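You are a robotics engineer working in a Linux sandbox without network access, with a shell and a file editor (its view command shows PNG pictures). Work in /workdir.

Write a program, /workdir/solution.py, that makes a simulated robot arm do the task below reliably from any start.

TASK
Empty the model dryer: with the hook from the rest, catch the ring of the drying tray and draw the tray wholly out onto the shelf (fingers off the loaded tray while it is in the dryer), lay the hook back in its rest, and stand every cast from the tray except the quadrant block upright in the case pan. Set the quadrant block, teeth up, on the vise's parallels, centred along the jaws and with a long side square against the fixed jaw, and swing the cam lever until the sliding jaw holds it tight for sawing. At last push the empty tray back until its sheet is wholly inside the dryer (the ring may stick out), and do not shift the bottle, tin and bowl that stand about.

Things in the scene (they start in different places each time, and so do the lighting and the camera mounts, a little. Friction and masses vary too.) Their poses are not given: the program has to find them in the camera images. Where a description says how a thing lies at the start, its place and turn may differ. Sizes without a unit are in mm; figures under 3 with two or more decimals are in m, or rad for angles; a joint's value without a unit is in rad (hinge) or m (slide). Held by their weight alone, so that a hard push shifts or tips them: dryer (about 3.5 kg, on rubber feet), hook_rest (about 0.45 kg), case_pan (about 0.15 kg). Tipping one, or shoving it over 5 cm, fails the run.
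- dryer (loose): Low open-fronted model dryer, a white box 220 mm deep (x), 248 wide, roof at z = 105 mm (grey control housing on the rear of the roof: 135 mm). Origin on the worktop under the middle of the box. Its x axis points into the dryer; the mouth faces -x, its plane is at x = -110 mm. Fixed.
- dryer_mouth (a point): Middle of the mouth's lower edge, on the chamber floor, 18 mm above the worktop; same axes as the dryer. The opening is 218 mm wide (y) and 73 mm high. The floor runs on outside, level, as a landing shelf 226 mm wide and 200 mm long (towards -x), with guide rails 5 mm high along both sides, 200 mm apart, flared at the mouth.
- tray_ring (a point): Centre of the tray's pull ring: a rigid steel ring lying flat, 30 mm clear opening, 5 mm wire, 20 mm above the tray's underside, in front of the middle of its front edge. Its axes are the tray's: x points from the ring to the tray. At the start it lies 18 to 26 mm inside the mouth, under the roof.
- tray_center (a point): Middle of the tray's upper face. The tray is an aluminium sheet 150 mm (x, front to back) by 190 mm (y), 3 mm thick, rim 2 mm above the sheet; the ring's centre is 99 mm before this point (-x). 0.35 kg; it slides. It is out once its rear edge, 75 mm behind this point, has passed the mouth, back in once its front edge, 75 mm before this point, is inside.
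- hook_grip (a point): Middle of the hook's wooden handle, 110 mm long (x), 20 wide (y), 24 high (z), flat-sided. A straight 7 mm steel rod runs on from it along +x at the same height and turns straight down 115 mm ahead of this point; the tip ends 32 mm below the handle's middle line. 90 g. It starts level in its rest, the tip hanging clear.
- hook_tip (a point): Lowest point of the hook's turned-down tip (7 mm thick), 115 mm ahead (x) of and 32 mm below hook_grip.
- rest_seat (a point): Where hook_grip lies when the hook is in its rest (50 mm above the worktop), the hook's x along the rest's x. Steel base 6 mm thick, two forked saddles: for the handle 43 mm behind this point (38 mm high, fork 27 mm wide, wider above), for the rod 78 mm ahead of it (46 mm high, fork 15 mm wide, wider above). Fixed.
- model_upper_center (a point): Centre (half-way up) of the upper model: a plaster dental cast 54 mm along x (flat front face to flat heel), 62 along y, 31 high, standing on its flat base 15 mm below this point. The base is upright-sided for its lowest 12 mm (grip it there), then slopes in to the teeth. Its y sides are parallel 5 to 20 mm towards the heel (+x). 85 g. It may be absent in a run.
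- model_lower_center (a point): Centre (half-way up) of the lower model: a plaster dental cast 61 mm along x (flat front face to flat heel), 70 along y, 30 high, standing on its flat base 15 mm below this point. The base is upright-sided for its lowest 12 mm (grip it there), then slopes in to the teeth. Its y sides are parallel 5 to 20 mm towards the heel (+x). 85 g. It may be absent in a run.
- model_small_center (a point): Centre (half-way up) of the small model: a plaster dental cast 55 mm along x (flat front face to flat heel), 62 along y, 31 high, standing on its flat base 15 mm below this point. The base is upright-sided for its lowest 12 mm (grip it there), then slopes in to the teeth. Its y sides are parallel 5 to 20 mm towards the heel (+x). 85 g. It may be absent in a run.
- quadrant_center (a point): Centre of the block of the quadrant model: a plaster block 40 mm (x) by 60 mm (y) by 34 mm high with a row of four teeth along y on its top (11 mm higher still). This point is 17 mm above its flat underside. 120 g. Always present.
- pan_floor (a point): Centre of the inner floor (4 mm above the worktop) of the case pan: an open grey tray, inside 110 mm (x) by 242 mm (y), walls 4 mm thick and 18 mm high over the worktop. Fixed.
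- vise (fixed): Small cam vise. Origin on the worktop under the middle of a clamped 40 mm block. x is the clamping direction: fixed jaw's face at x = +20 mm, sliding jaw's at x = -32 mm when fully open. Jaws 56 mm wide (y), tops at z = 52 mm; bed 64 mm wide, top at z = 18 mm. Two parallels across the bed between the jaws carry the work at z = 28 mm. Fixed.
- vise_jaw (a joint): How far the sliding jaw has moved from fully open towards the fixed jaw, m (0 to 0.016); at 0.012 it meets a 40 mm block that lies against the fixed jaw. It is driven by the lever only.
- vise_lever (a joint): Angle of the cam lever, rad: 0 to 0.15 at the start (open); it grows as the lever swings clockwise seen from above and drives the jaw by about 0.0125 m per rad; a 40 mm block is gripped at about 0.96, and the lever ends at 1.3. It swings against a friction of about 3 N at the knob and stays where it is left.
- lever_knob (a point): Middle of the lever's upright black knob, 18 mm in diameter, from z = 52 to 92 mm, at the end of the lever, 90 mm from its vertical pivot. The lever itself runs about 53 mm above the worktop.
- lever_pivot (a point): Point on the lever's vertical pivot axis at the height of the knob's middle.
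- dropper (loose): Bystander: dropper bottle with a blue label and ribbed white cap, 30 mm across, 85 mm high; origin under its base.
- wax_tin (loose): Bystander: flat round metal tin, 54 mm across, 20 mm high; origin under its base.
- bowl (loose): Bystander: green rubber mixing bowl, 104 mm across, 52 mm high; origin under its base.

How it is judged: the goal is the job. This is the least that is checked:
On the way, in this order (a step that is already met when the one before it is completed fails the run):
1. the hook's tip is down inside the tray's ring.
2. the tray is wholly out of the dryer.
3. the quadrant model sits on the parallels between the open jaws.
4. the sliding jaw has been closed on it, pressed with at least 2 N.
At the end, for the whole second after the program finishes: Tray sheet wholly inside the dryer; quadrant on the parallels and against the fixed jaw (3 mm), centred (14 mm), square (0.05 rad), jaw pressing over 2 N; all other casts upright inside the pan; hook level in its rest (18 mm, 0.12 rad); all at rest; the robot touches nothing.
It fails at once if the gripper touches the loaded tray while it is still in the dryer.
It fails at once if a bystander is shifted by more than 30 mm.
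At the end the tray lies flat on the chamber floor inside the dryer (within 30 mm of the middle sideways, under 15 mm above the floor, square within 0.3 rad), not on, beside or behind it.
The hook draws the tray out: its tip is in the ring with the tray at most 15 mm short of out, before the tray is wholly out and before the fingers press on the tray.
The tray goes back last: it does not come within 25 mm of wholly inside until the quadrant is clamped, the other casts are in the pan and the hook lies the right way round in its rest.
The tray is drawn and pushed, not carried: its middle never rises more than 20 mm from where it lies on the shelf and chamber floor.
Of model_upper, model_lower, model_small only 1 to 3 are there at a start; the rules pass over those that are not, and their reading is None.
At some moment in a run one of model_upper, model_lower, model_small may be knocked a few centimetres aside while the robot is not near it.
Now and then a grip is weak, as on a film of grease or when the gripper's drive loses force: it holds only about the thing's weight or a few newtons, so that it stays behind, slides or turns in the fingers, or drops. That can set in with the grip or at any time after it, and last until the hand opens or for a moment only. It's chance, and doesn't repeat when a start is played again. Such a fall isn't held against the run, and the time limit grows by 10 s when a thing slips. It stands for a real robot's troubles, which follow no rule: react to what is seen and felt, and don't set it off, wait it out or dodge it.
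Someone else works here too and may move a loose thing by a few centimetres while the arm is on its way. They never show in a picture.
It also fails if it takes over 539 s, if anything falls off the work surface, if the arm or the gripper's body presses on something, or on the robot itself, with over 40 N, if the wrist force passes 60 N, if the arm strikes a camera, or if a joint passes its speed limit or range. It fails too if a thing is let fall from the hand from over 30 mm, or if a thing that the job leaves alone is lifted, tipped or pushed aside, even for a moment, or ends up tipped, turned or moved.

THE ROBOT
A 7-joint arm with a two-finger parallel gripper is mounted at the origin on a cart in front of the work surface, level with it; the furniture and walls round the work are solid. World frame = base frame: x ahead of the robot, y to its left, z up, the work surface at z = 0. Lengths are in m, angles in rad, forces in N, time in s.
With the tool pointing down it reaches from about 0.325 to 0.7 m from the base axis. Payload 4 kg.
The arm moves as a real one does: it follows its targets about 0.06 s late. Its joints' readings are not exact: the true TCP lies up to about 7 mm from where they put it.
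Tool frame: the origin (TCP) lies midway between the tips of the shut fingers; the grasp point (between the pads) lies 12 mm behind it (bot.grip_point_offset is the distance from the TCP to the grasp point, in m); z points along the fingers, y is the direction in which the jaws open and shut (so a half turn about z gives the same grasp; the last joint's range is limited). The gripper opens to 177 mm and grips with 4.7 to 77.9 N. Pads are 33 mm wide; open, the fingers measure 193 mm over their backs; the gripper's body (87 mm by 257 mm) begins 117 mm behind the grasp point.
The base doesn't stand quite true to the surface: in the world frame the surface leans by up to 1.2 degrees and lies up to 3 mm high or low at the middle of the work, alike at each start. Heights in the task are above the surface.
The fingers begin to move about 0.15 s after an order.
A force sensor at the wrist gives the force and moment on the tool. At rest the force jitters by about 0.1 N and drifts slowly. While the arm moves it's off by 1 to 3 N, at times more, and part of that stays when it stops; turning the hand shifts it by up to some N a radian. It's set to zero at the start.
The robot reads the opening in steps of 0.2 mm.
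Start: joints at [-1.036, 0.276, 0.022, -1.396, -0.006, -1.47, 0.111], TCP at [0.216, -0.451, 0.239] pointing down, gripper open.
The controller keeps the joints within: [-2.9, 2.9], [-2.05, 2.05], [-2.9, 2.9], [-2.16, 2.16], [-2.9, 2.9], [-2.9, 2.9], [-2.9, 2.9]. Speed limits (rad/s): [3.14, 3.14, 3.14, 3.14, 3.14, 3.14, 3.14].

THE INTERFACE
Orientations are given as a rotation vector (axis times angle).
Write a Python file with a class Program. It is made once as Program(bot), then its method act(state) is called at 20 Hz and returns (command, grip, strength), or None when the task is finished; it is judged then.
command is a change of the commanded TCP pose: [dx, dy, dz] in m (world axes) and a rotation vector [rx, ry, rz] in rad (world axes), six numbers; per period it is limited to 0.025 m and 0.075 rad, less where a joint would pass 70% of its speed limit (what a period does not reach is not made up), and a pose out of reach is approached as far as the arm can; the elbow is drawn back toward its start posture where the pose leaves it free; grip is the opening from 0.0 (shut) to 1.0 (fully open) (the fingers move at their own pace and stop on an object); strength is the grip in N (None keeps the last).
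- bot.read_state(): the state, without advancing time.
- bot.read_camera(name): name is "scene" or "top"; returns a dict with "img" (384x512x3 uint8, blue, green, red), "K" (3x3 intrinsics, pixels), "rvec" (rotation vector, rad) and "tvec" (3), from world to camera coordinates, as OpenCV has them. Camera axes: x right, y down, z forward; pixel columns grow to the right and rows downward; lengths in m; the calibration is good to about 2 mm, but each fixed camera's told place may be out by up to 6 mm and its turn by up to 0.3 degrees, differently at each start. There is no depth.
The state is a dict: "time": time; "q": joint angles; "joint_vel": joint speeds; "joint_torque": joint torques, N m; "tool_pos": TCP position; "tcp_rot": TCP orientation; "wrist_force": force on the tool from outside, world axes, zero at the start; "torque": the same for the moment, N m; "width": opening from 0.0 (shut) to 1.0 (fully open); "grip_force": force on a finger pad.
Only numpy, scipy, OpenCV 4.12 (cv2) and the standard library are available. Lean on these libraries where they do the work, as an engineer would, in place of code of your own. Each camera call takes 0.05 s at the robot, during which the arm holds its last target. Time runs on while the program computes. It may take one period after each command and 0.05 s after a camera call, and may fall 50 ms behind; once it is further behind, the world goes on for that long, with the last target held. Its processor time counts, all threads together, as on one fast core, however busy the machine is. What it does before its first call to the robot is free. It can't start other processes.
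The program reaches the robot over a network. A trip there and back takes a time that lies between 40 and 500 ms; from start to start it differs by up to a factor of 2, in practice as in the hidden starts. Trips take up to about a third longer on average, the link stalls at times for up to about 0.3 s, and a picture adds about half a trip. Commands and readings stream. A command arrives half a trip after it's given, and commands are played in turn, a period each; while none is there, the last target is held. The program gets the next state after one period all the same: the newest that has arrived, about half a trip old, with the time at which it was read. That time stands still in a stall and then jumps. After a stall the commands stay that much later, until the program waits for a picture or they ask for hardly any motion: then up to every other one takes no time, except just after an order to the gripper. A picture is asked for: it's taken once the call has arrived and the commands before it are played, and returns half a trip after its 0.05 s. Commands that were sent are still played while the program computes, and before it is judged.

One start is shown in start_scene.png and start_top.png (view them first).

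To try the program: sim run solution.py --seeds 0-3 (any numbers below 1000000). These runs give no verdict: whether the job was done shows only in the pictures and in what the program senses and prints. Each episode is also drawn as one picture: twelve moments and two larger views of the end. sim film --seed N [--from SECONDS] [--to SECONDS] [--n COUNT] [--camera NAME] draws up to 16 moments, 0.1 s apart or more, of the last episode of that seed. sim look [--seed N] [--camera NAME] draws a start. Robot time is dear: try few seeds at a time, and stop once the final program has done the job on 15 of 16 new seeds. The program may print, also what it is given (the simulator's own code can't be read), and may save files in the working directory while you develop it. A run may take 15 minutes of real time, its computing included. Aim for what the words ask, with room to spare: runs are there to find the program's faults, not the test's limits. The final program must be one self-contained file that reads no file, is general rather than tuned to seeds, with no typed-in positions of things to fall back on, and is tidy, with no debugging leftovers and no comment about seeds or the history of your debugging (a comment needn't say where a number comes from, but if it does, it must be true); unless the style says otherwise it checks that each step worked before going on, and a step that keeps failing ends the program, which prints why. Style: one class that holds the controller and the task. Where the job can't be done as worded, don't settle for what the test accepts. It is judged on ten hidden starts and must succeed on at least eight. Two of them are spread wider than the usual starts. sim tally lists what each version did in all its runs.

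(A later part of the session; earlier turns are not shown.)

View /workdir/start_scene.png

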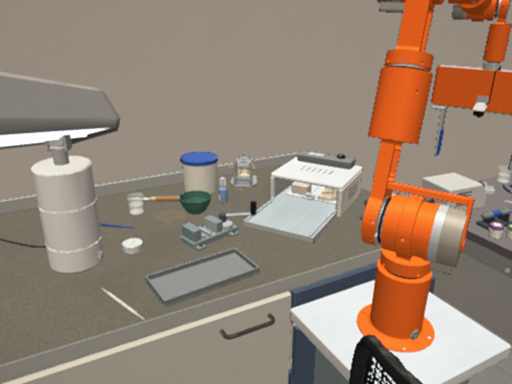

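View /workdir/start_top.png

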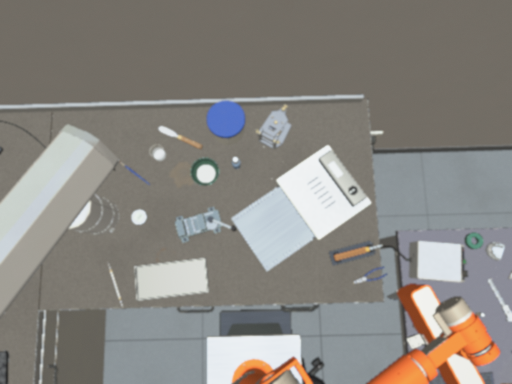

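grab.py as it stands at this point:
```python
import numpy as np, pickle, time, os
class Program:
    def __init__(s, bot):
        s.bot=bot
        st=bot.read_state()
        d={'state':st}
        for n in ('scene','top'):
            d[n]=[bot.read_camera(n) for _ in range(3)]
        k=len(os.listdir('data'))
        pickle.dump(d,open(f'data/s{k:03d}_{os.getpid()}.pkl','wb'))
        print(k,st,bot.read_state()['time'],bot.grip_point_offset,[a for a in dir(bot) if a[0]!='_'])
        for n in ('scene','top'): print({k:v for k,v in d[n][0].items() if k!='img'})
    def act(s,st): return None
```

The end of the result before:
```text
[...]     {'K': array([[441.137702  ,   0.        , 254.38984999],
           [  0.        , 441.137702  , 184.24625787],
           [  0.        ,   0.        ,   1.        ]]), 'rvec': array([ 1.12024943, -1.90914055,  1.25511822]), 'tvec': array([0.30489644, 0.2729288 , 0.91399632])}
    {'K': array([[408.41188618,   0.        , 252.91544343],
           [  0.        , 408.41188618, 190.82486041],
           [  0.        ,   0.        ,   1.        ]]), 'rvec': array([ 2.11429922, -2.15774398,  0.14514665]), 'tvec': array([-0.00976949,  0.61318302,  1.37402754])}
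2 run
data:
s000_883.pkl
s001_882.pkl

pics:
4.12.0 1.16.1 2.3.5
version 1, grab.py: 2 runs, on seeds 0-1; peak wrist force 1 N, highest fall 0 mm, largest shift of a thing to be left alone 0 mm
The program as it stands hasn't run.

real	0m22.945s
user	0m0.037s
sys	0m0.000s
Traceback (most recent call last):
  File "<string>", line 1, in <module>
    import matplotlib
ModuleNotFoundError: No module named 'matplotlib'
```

```bash
cd /workdir; sim look --seed 2; ls pics; cat > v.py <<'E'
import pickle,glob,cv2,numpy as np
from scipy.spatial.transform import Rotation as Ro
for i,f in enumerate(sorted(glob.glob('data/*.pkl'))):
    d=pickle.load(open(f,'rb'))
    for n in('scene','top'):
        c=d[n][0];R=Ro.from_rotvec(c['rvec']).as_matrix();print(n,-R.T@c['tvec'],R[2], np.std(d[n][0]['img'].astype(float)-d[n][1]['img']))
    cv2.imwrite(f'pics/a{i}.png',cv2.resize(d['scene'][0]['img'][120:330,100:420],None,fx=5,fy=5,interpolation=cv2.INTER_CUBIC))
    cv2.imwrite(f'pics/b{i}.png',cv2.resize(d['top'][0]['img'][100:320,110:430],None,fx=5,fy=5,interpolation=cv2.INTER_CUBIC))
E
python3 v.py
```

View /workdir/pics/a0.png

View /workdir/pics/b0.png

```text
picture: /workdir/pics/look_1.png
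look_1.png
scene [-0.51487148  0.60534682  0.60934705] [ 0.81849004 -0.4286437  -0.38254233] 1.620400713845494
top [ 0.39945328 -0.04137301  1.45009168] [ 0.15026485  0.01347375 -0.98855396] 0.7709667862389219
scene [-0.53102887  0.5870188   0.60624002] [ 0.80937007 -0.44477507 -0.38352996] 1.6296149628131122
top [ 0.39965526 -0.0307727   1.45478588] [ 0.17299853  0.01770902 -0.98476286] 0.7576179299504302
```

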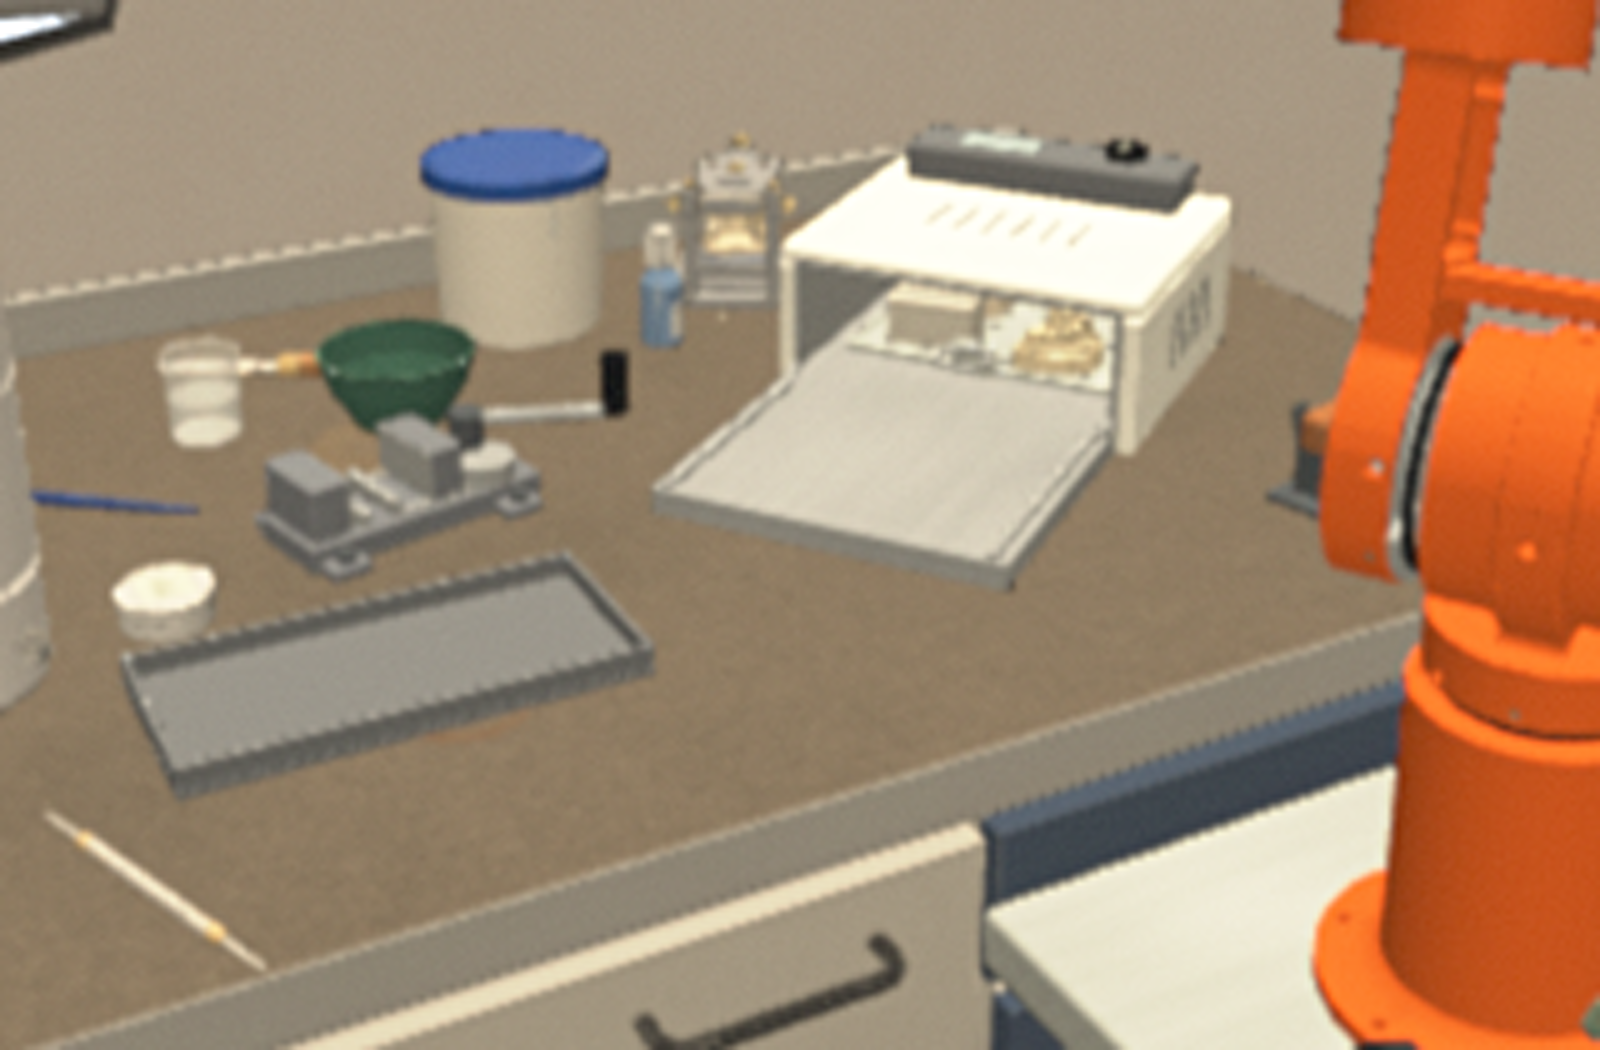

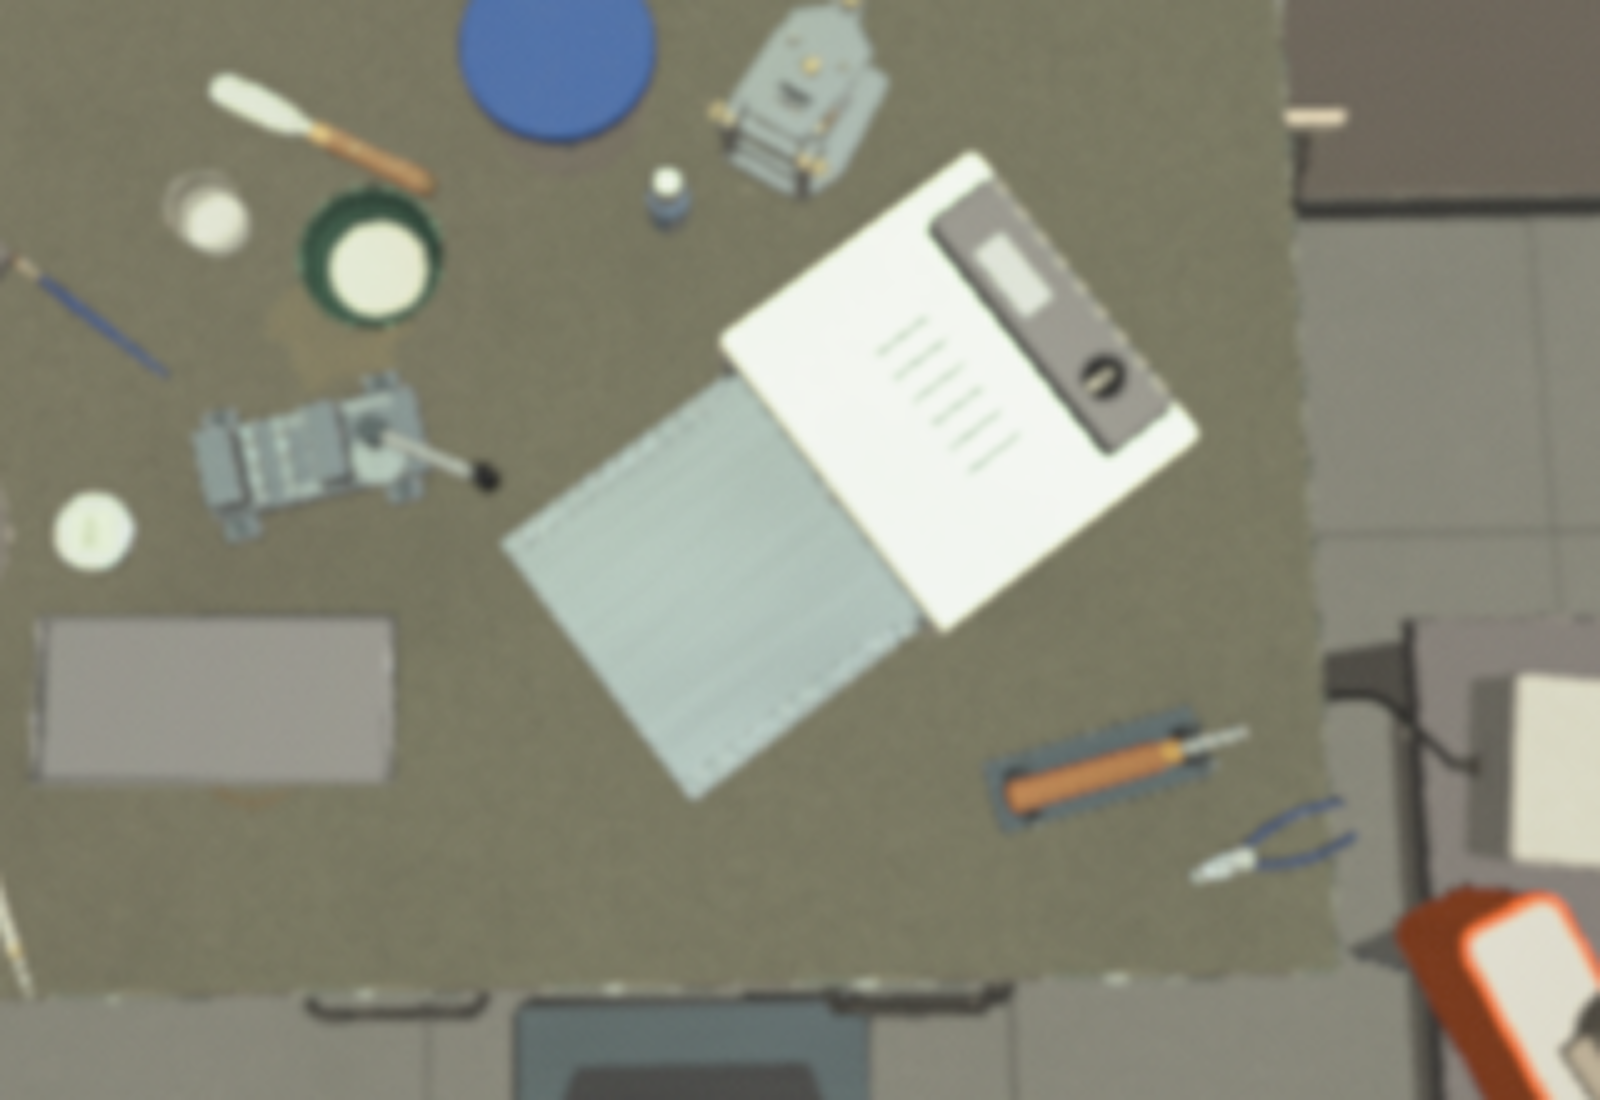

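```bash
cd /workdir; rm data/*; cat > grab.py <<'E'
import numpy as np, pickle, time, os
class Program:
    def __init__(s, bot):
        d={'state':bot.read_state()}
        for n in ('scene','top'):
            d[n]=[bot.read_camera(n) for _ in range(1)]
        k='%08.0f'%(abs(d['top'][0]['tvec'][1])*1e8)
        pickle.dump(d,open(f'data/s{k}.pkl','wb'))
        print(k)
    def act(s,st): return None
E
sim run grab.py --seeds 0-15 | grep -v -e peaks -e printed | paste - - | tee seeds.txt; python3 - <<'E'
import re,os
for l in open('seeds.txt'):
    m=re.match(r'seed (\d+).*\s(\d{8})',l)
    if m: os.rename(f'data/s{m[2]}.pkl',f'data/start{int(m[1]):03d}.pkl')
import pickle,glob,cv2,numpy as np
T=[];S=[]
for i,f in enumerate(sorted(glob.glob('data/start*.pkl'))):
    d=pickle.load(open(f,'rb'))
    T.append(cv2.resize(d['top'][0]['img'][90:330,90:440],None,fx=1.4,fy=1.4,interpolation=cv2.INTER_CUBIC))
    S.append(cv2.resize(d['scene'][0]['img'][110:350,70:420],None,fx=1.4,fy=1.4,interpolation=cv2.INTER_CUBIC))
for n,A in(('T',T),('S',S)): cv2.imwrite(f'pics/{n}.png',np.vstack([np.hstack(A[i:i+4]) for i in range(0,16,4)]))
E
```

View /workdir/pics/T.png

View /workdir/pics/S.png

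```text
seed 0: ran (2.68 s)	    64534547
seed 1: ran (2.94 s)	    61318302
seed 2: ran (2.56 s)	    63039539
seed 3: ran (2.53 s)	    62744768
seed 4: ran (3.05 s)	    64983890
seed 5: ran (2.93 s)	    63670828
seed 6: ran (2.43 s)	    62101119
seed 7: ran (3.23 s)	    62144433
seed 8: ran (2.78 s)	    63858836
seed 9: ran (2.76 s)	    63593274
seed 10: ran (2.53 s)	    63044970
seed 11: ran (2.43 s)	    64344375
seed 12: ran (2.91 s)	    63333317
seed 13: ran (2.89 s)	    62613764
seed 14: ran (3.09 s)	    64539774
seed 15: ran (2.46 s)	    63312318
16 run
```

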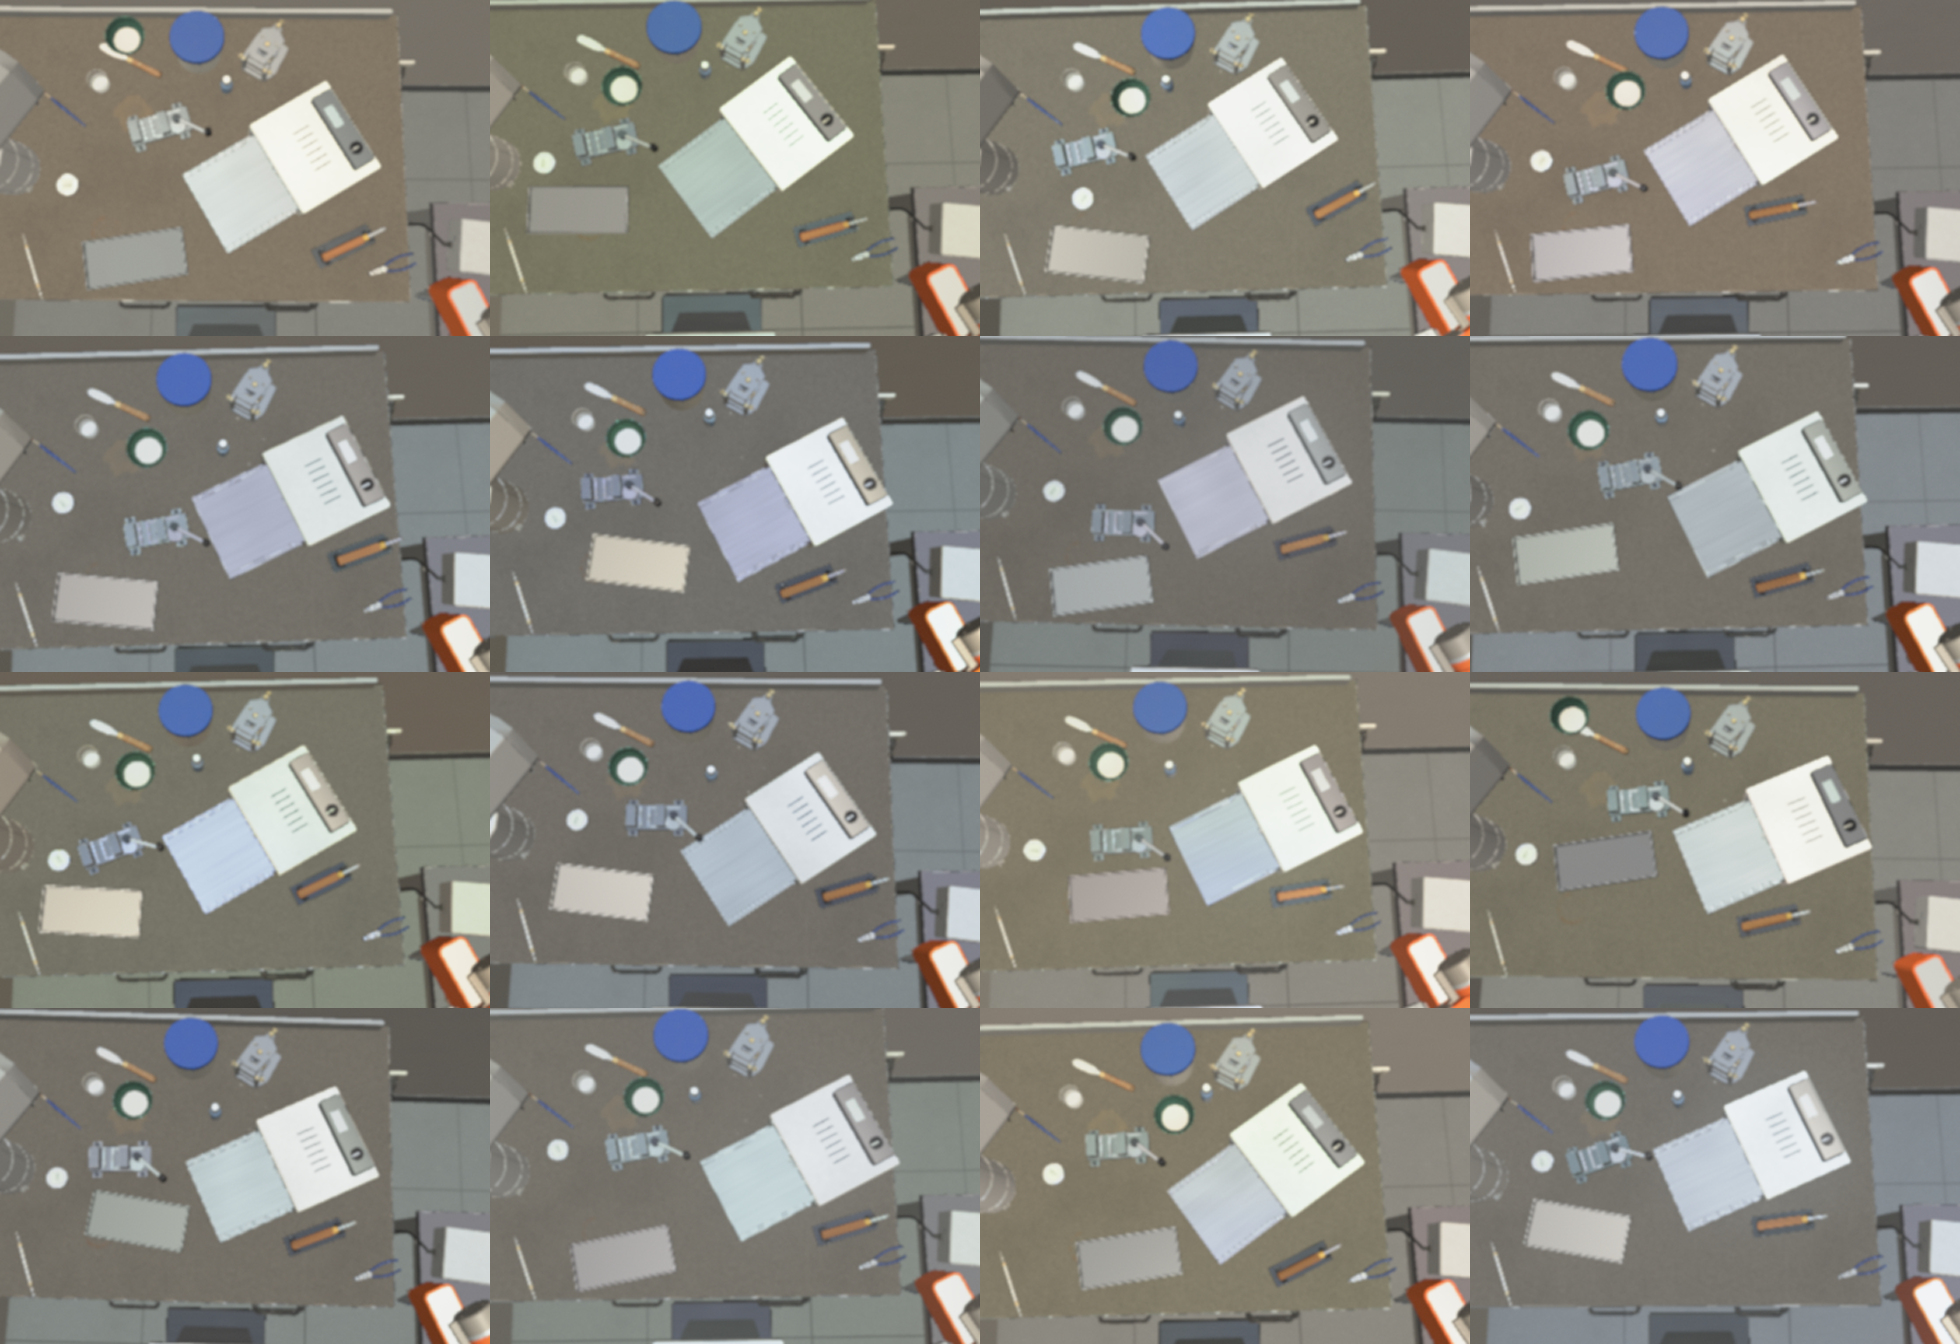

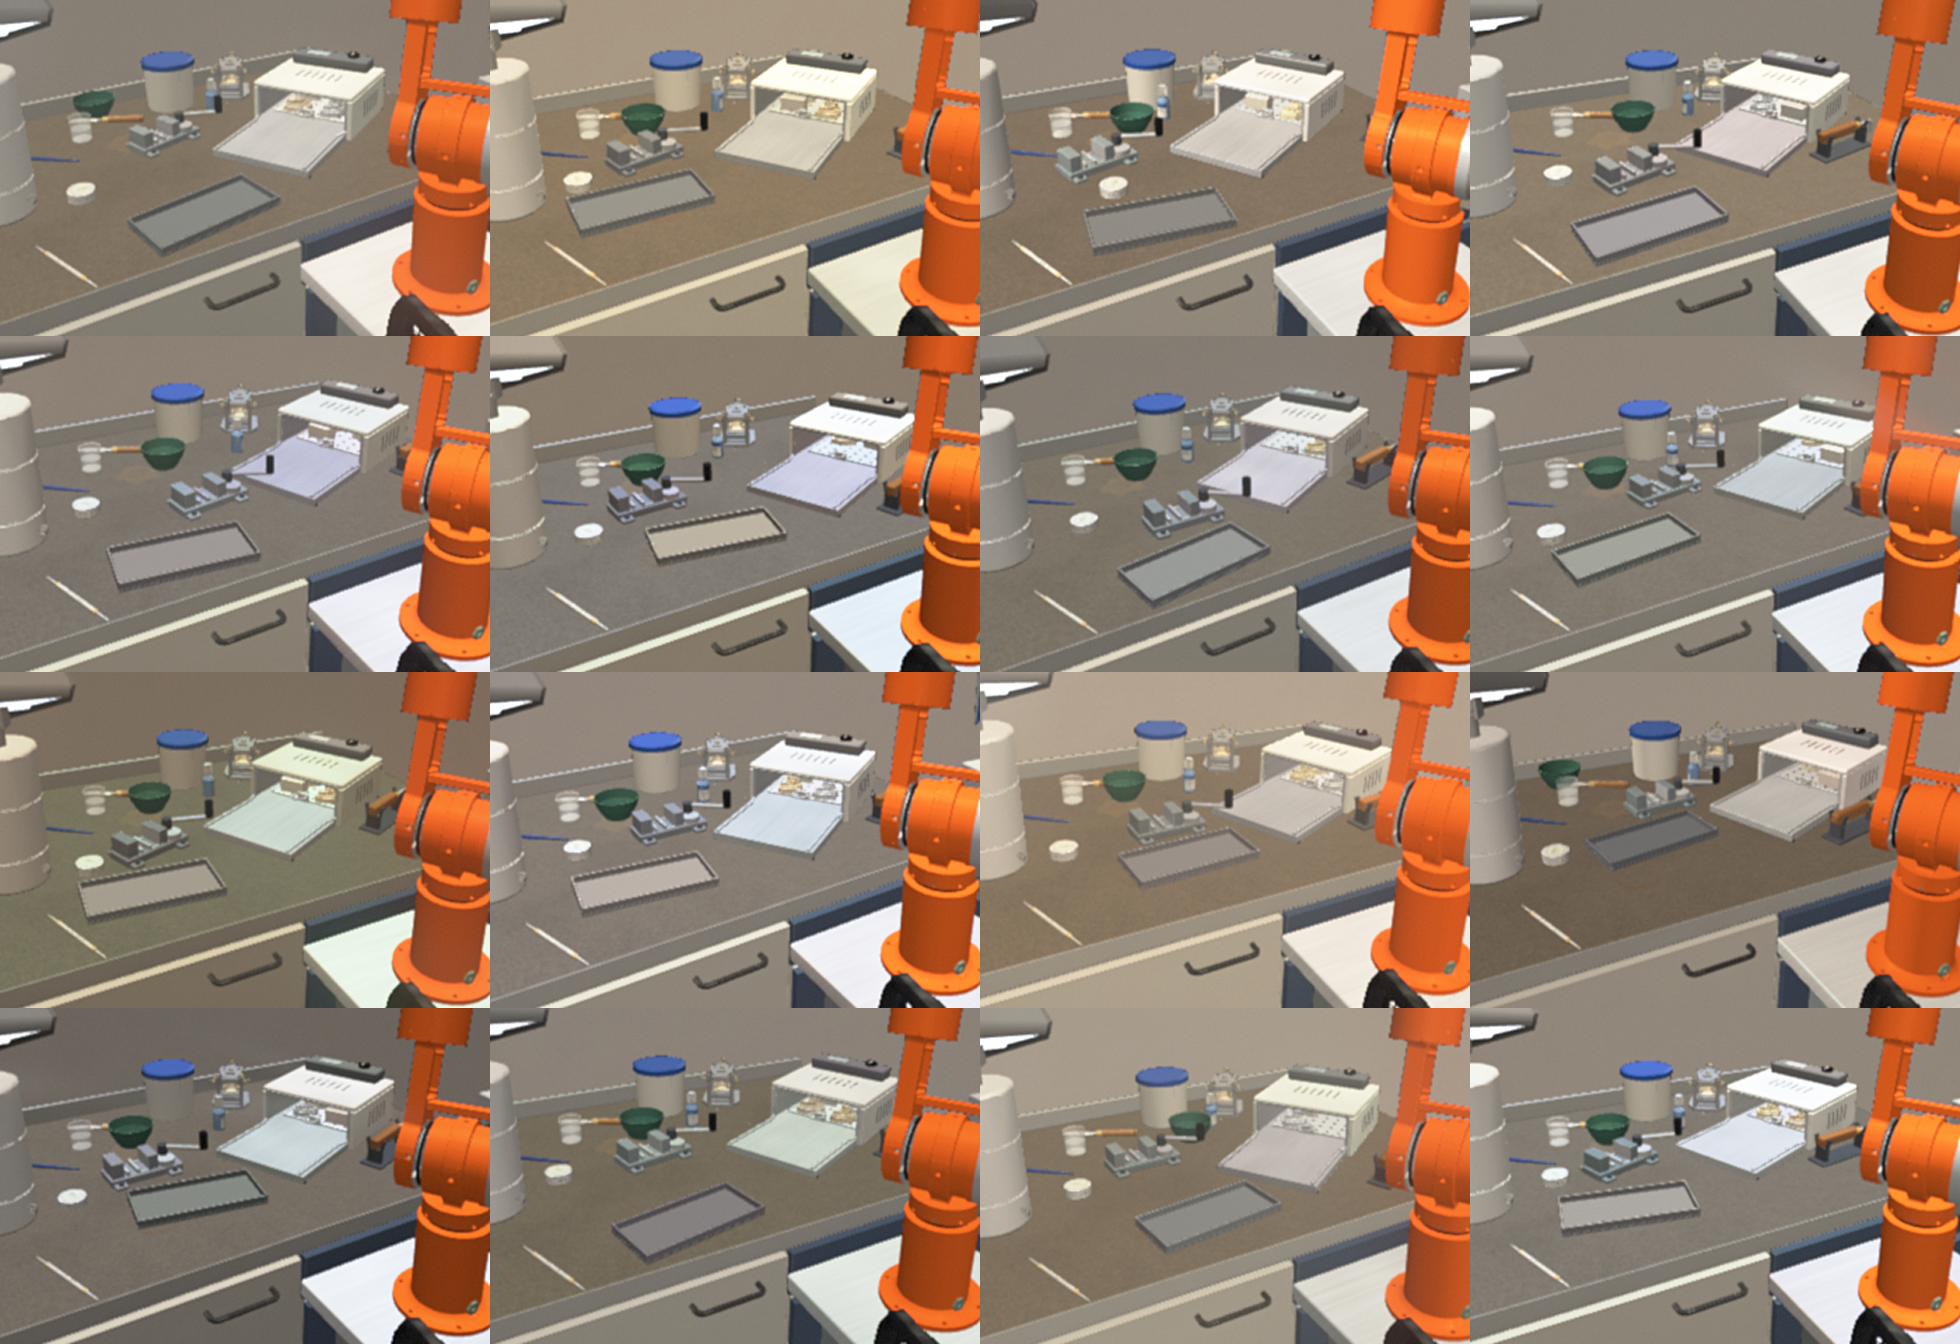

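```bash
cd /workdir; cat > util.py <<'E'
import pickle,glob,cv2,numpy as np
def load(i): return pickle.load(open(f'data/start{i:03d}.pkl','rb'))
def proj(c,P): 
    P=np.asarray(P,float); R=cv2.Rodrigues(c['rvec'])[0]; q=(P@R.T+c['tvec'])@c['K'].T; return q[...,:2]/q[...,2:]
def rect(c,z,x0,x1,y0,y1,res):
    X,Y=np.meshgrid(np.arange(x1,x0,-res),np.arange(y1,y0,-res),indexing='ij')
    uv=proj(c,np.dstack([X,Y,X*0+z])).astype(np.float32)
    return cv2.remap(c['img'],uv[...,0],uv[...,1],cv2.INTER_CUBIC)
E
python3 - <<'E'
from util import *
np.set_printoptions(precision=4,suppress=True,linewidth=150)
for i in range(16):
    d=load(i);print(d['state']['q'],d['state']['tool_pos'],d['top'][0]['K'][0])
d=load(6);im=rect(d['top'][0],0.02,0.1,1.0,-0.6,0.9,0.001)
for x in np.arange(0.1,1,0.1):
    r=int(round((1-x)*1000));cv2.line(im,(0,r),(1500,r),(0,255,255));cv2.putText(im,'%.1f'%x,(0,r),0,.5,(0,255,255))
for y in np.arange(-.5,.9,0.1):
    r=int(round((.9-y)*1000));cv2.line(im,(r,0),(r,1500),(0,255,255));cv2.putText(im,'%.1f'%y,(r,12),0,.5,(0,255,255))
cv2.imwrite('pics/r.png',im)
cv2.imwrite('pics/a.png',cv2.resize(d['scene'][0]['img'][0:200,380:512],None,fx=6,fy=6,interpolation=cv2.INTER_CUBIC))
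E
```

View /workdir/pics/r.png

View /workdir/pics/a.png

```text
[-1.0343  0.2797  0.0261 -1.4    -0.0041 -1.4684  0.1105] [ 0.2181 -0.4488  0.2349] [408.4119   0.     252.9154]
[-1.0343  0.2797  0.0261 -1.4    -0.004  -1.4684  0.1105] [ 0.2181 -0.4489  0.2349] [408.4119   0.     252.9154]
[-1.0343  0.2797  0.0261 -1.4    -0.0041 -1.4684  0.1105] [ 0.2181 -0.4489  0.2349] [408.4119   0.     252.9154]
[-1.0343  0.2797  0.0261 -1.4    -0.004  -1.4684  0.1105] [ 0.2181 -0.4489  0.2349] [408.4119   0.     252.9154]
[-1.0343  0.2797  0.0261 -1.4    -0.004  -1.4684  0.1105] [ 0.2181 -0.4489  0.2349] [408.4119   0.     252.9154]
[-1.0343  0.2797  0.0261 -1.4    -0.004  -1.4684  0.1105] [ 0.2181 -0.4488  0.2349] [408.4119   0.     252.9154]
[-1.0343  0.2797  0.0261 -1.4    -0.0041 -1.4684  0.1105] [ 0.2181 -0.4489  0.2349] [408.4119   0.     252.9154]
[-1.0343  0.2797  0.0261 -1.4    -0.004  -1.4684  0.1105] [ 0.2181 -0.4488  0.2349] [408.4119   0.     252.9154]
[-1.0343  0.2797  0.0261 -1.4    -0.004  -1.4684  0.1105] [ 0.2181 -0.4489  0.2349] [408.4119   0.     252.9154]
[-1.0343  0.2797  0.0261 -1.3999 -0.0041 -1.4684  0.1105] [ 0.2181 -0.4489  0.2349] [408.4119   0.     252.9154]
[-1.0343  0.2798  0.0261 -1.4    -0.004  -1.4684  0.1105] [ 0.2181 -0.4489  0.2349] [408.4119   0.     252.9154]
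[-1.0343  0.2797  0.0261 -1.4    -0.004  -1.4684  0.1105] [ 0.2181 -0.4488  0.2349] [408.4119   0.     252.9154]
[-1.0343  0.2797  0.0261 -1.4    -0.004  -1.4684  0.1105] [ 0.2181 -0.4489  0.2349] [408.4119   0.     252.9154]
[-1.0343  0.2797  0.0261 -1.4    -0.004  -1.4684  0.1105] [ 0.2181 -0.4489  0.2349] [408.4119   0.     252.9154]
[-1.0343  0.2797  0.0261 -1.4    -0.004  -1.4684  0.1105] [ 0.2181 -0.4489  0.2349] [408.4119   0.     252.9154]
[-1.0343  0.2797  0.0261 -1.4    -0.0041 -1.4684  0.1105] [ 0.2181 -0.4489  0.2349] [408.4119   0.     252.9154]
```

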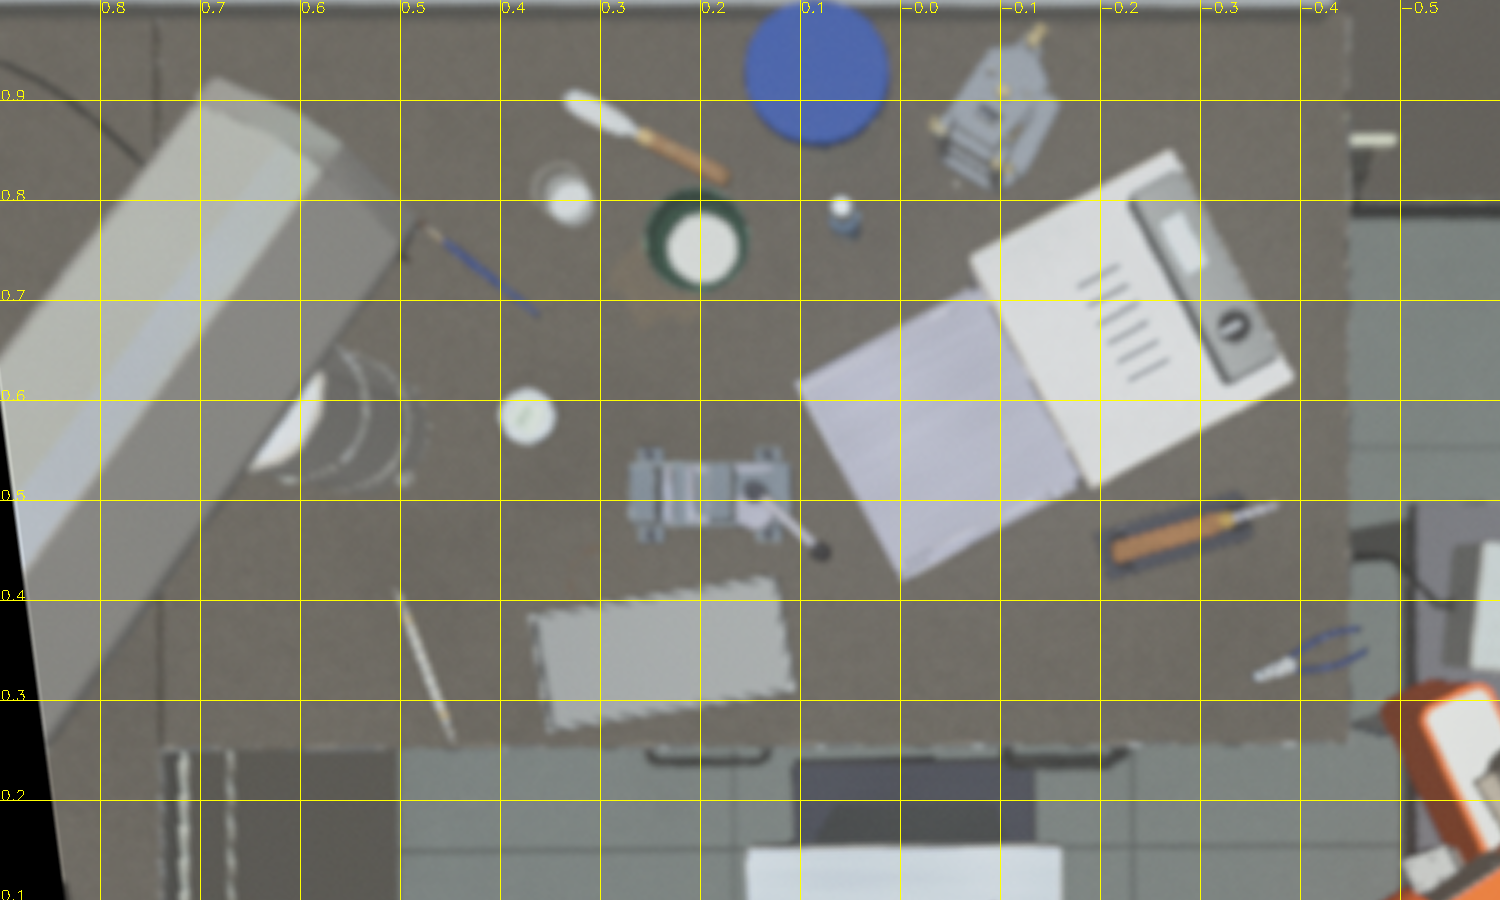

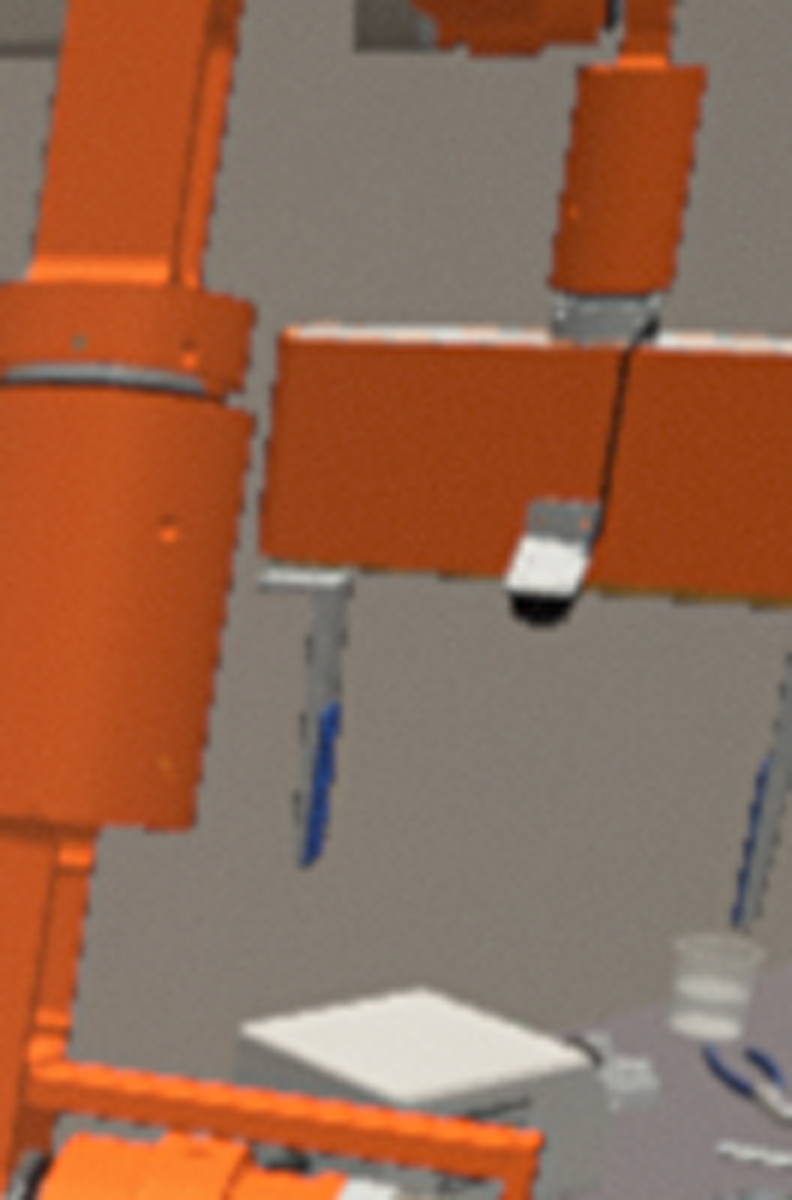

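```bash
cd /workdir; python3 - <<'E'
from util import *
rows=[]
for i,(u,v) in {6:(212,200),9:(180,173),5:(162,180),4:(180,222)}.items():
    d=load(i)
    rows.append(d)
def cr(im,u,v,w,h,f): return cv2.resize(im[v-h:v+h,u-w:u+w],None,fx=f,fy=f,interpolation=cv2.INTER_CUBIC)
out=[]
for i,p in {6:(0.505,0.19,0.02),5:(0.60,0.27,.02),3:(0.5,0.23,.02)}.items():
    d=load(i);r=[]
    for n in('top','scene'):
        u,v=proj(d[n][0],p).round().astype(int); r.append(cr(d[n][0]['img'],u,v-3,40,24,10))
    out.append(np.hstack(r))
cv2.imwrite('pics/a.png',np.vstack(out))
out=[]
for i,p in {6:(0.465,-0.28,0.03),3:(0.42,-0.23,.03),15:(0.42,-0.26,.03)}.items():
    d=load(i);r=[]
    for n in('top','scene'):
        u,v=proj(d[n][0],p).round().astype(int); r.append(cr(d[n][0]['img'],u-(25 if n=='scene' else 0),v-3,40,24,10))
    out.append(np.hstack(r))
cv2.imwrite('pics/b.png',np.vstack(out))
E
```

View /workdir/pics/a.png

View /workdir/pics/b.png

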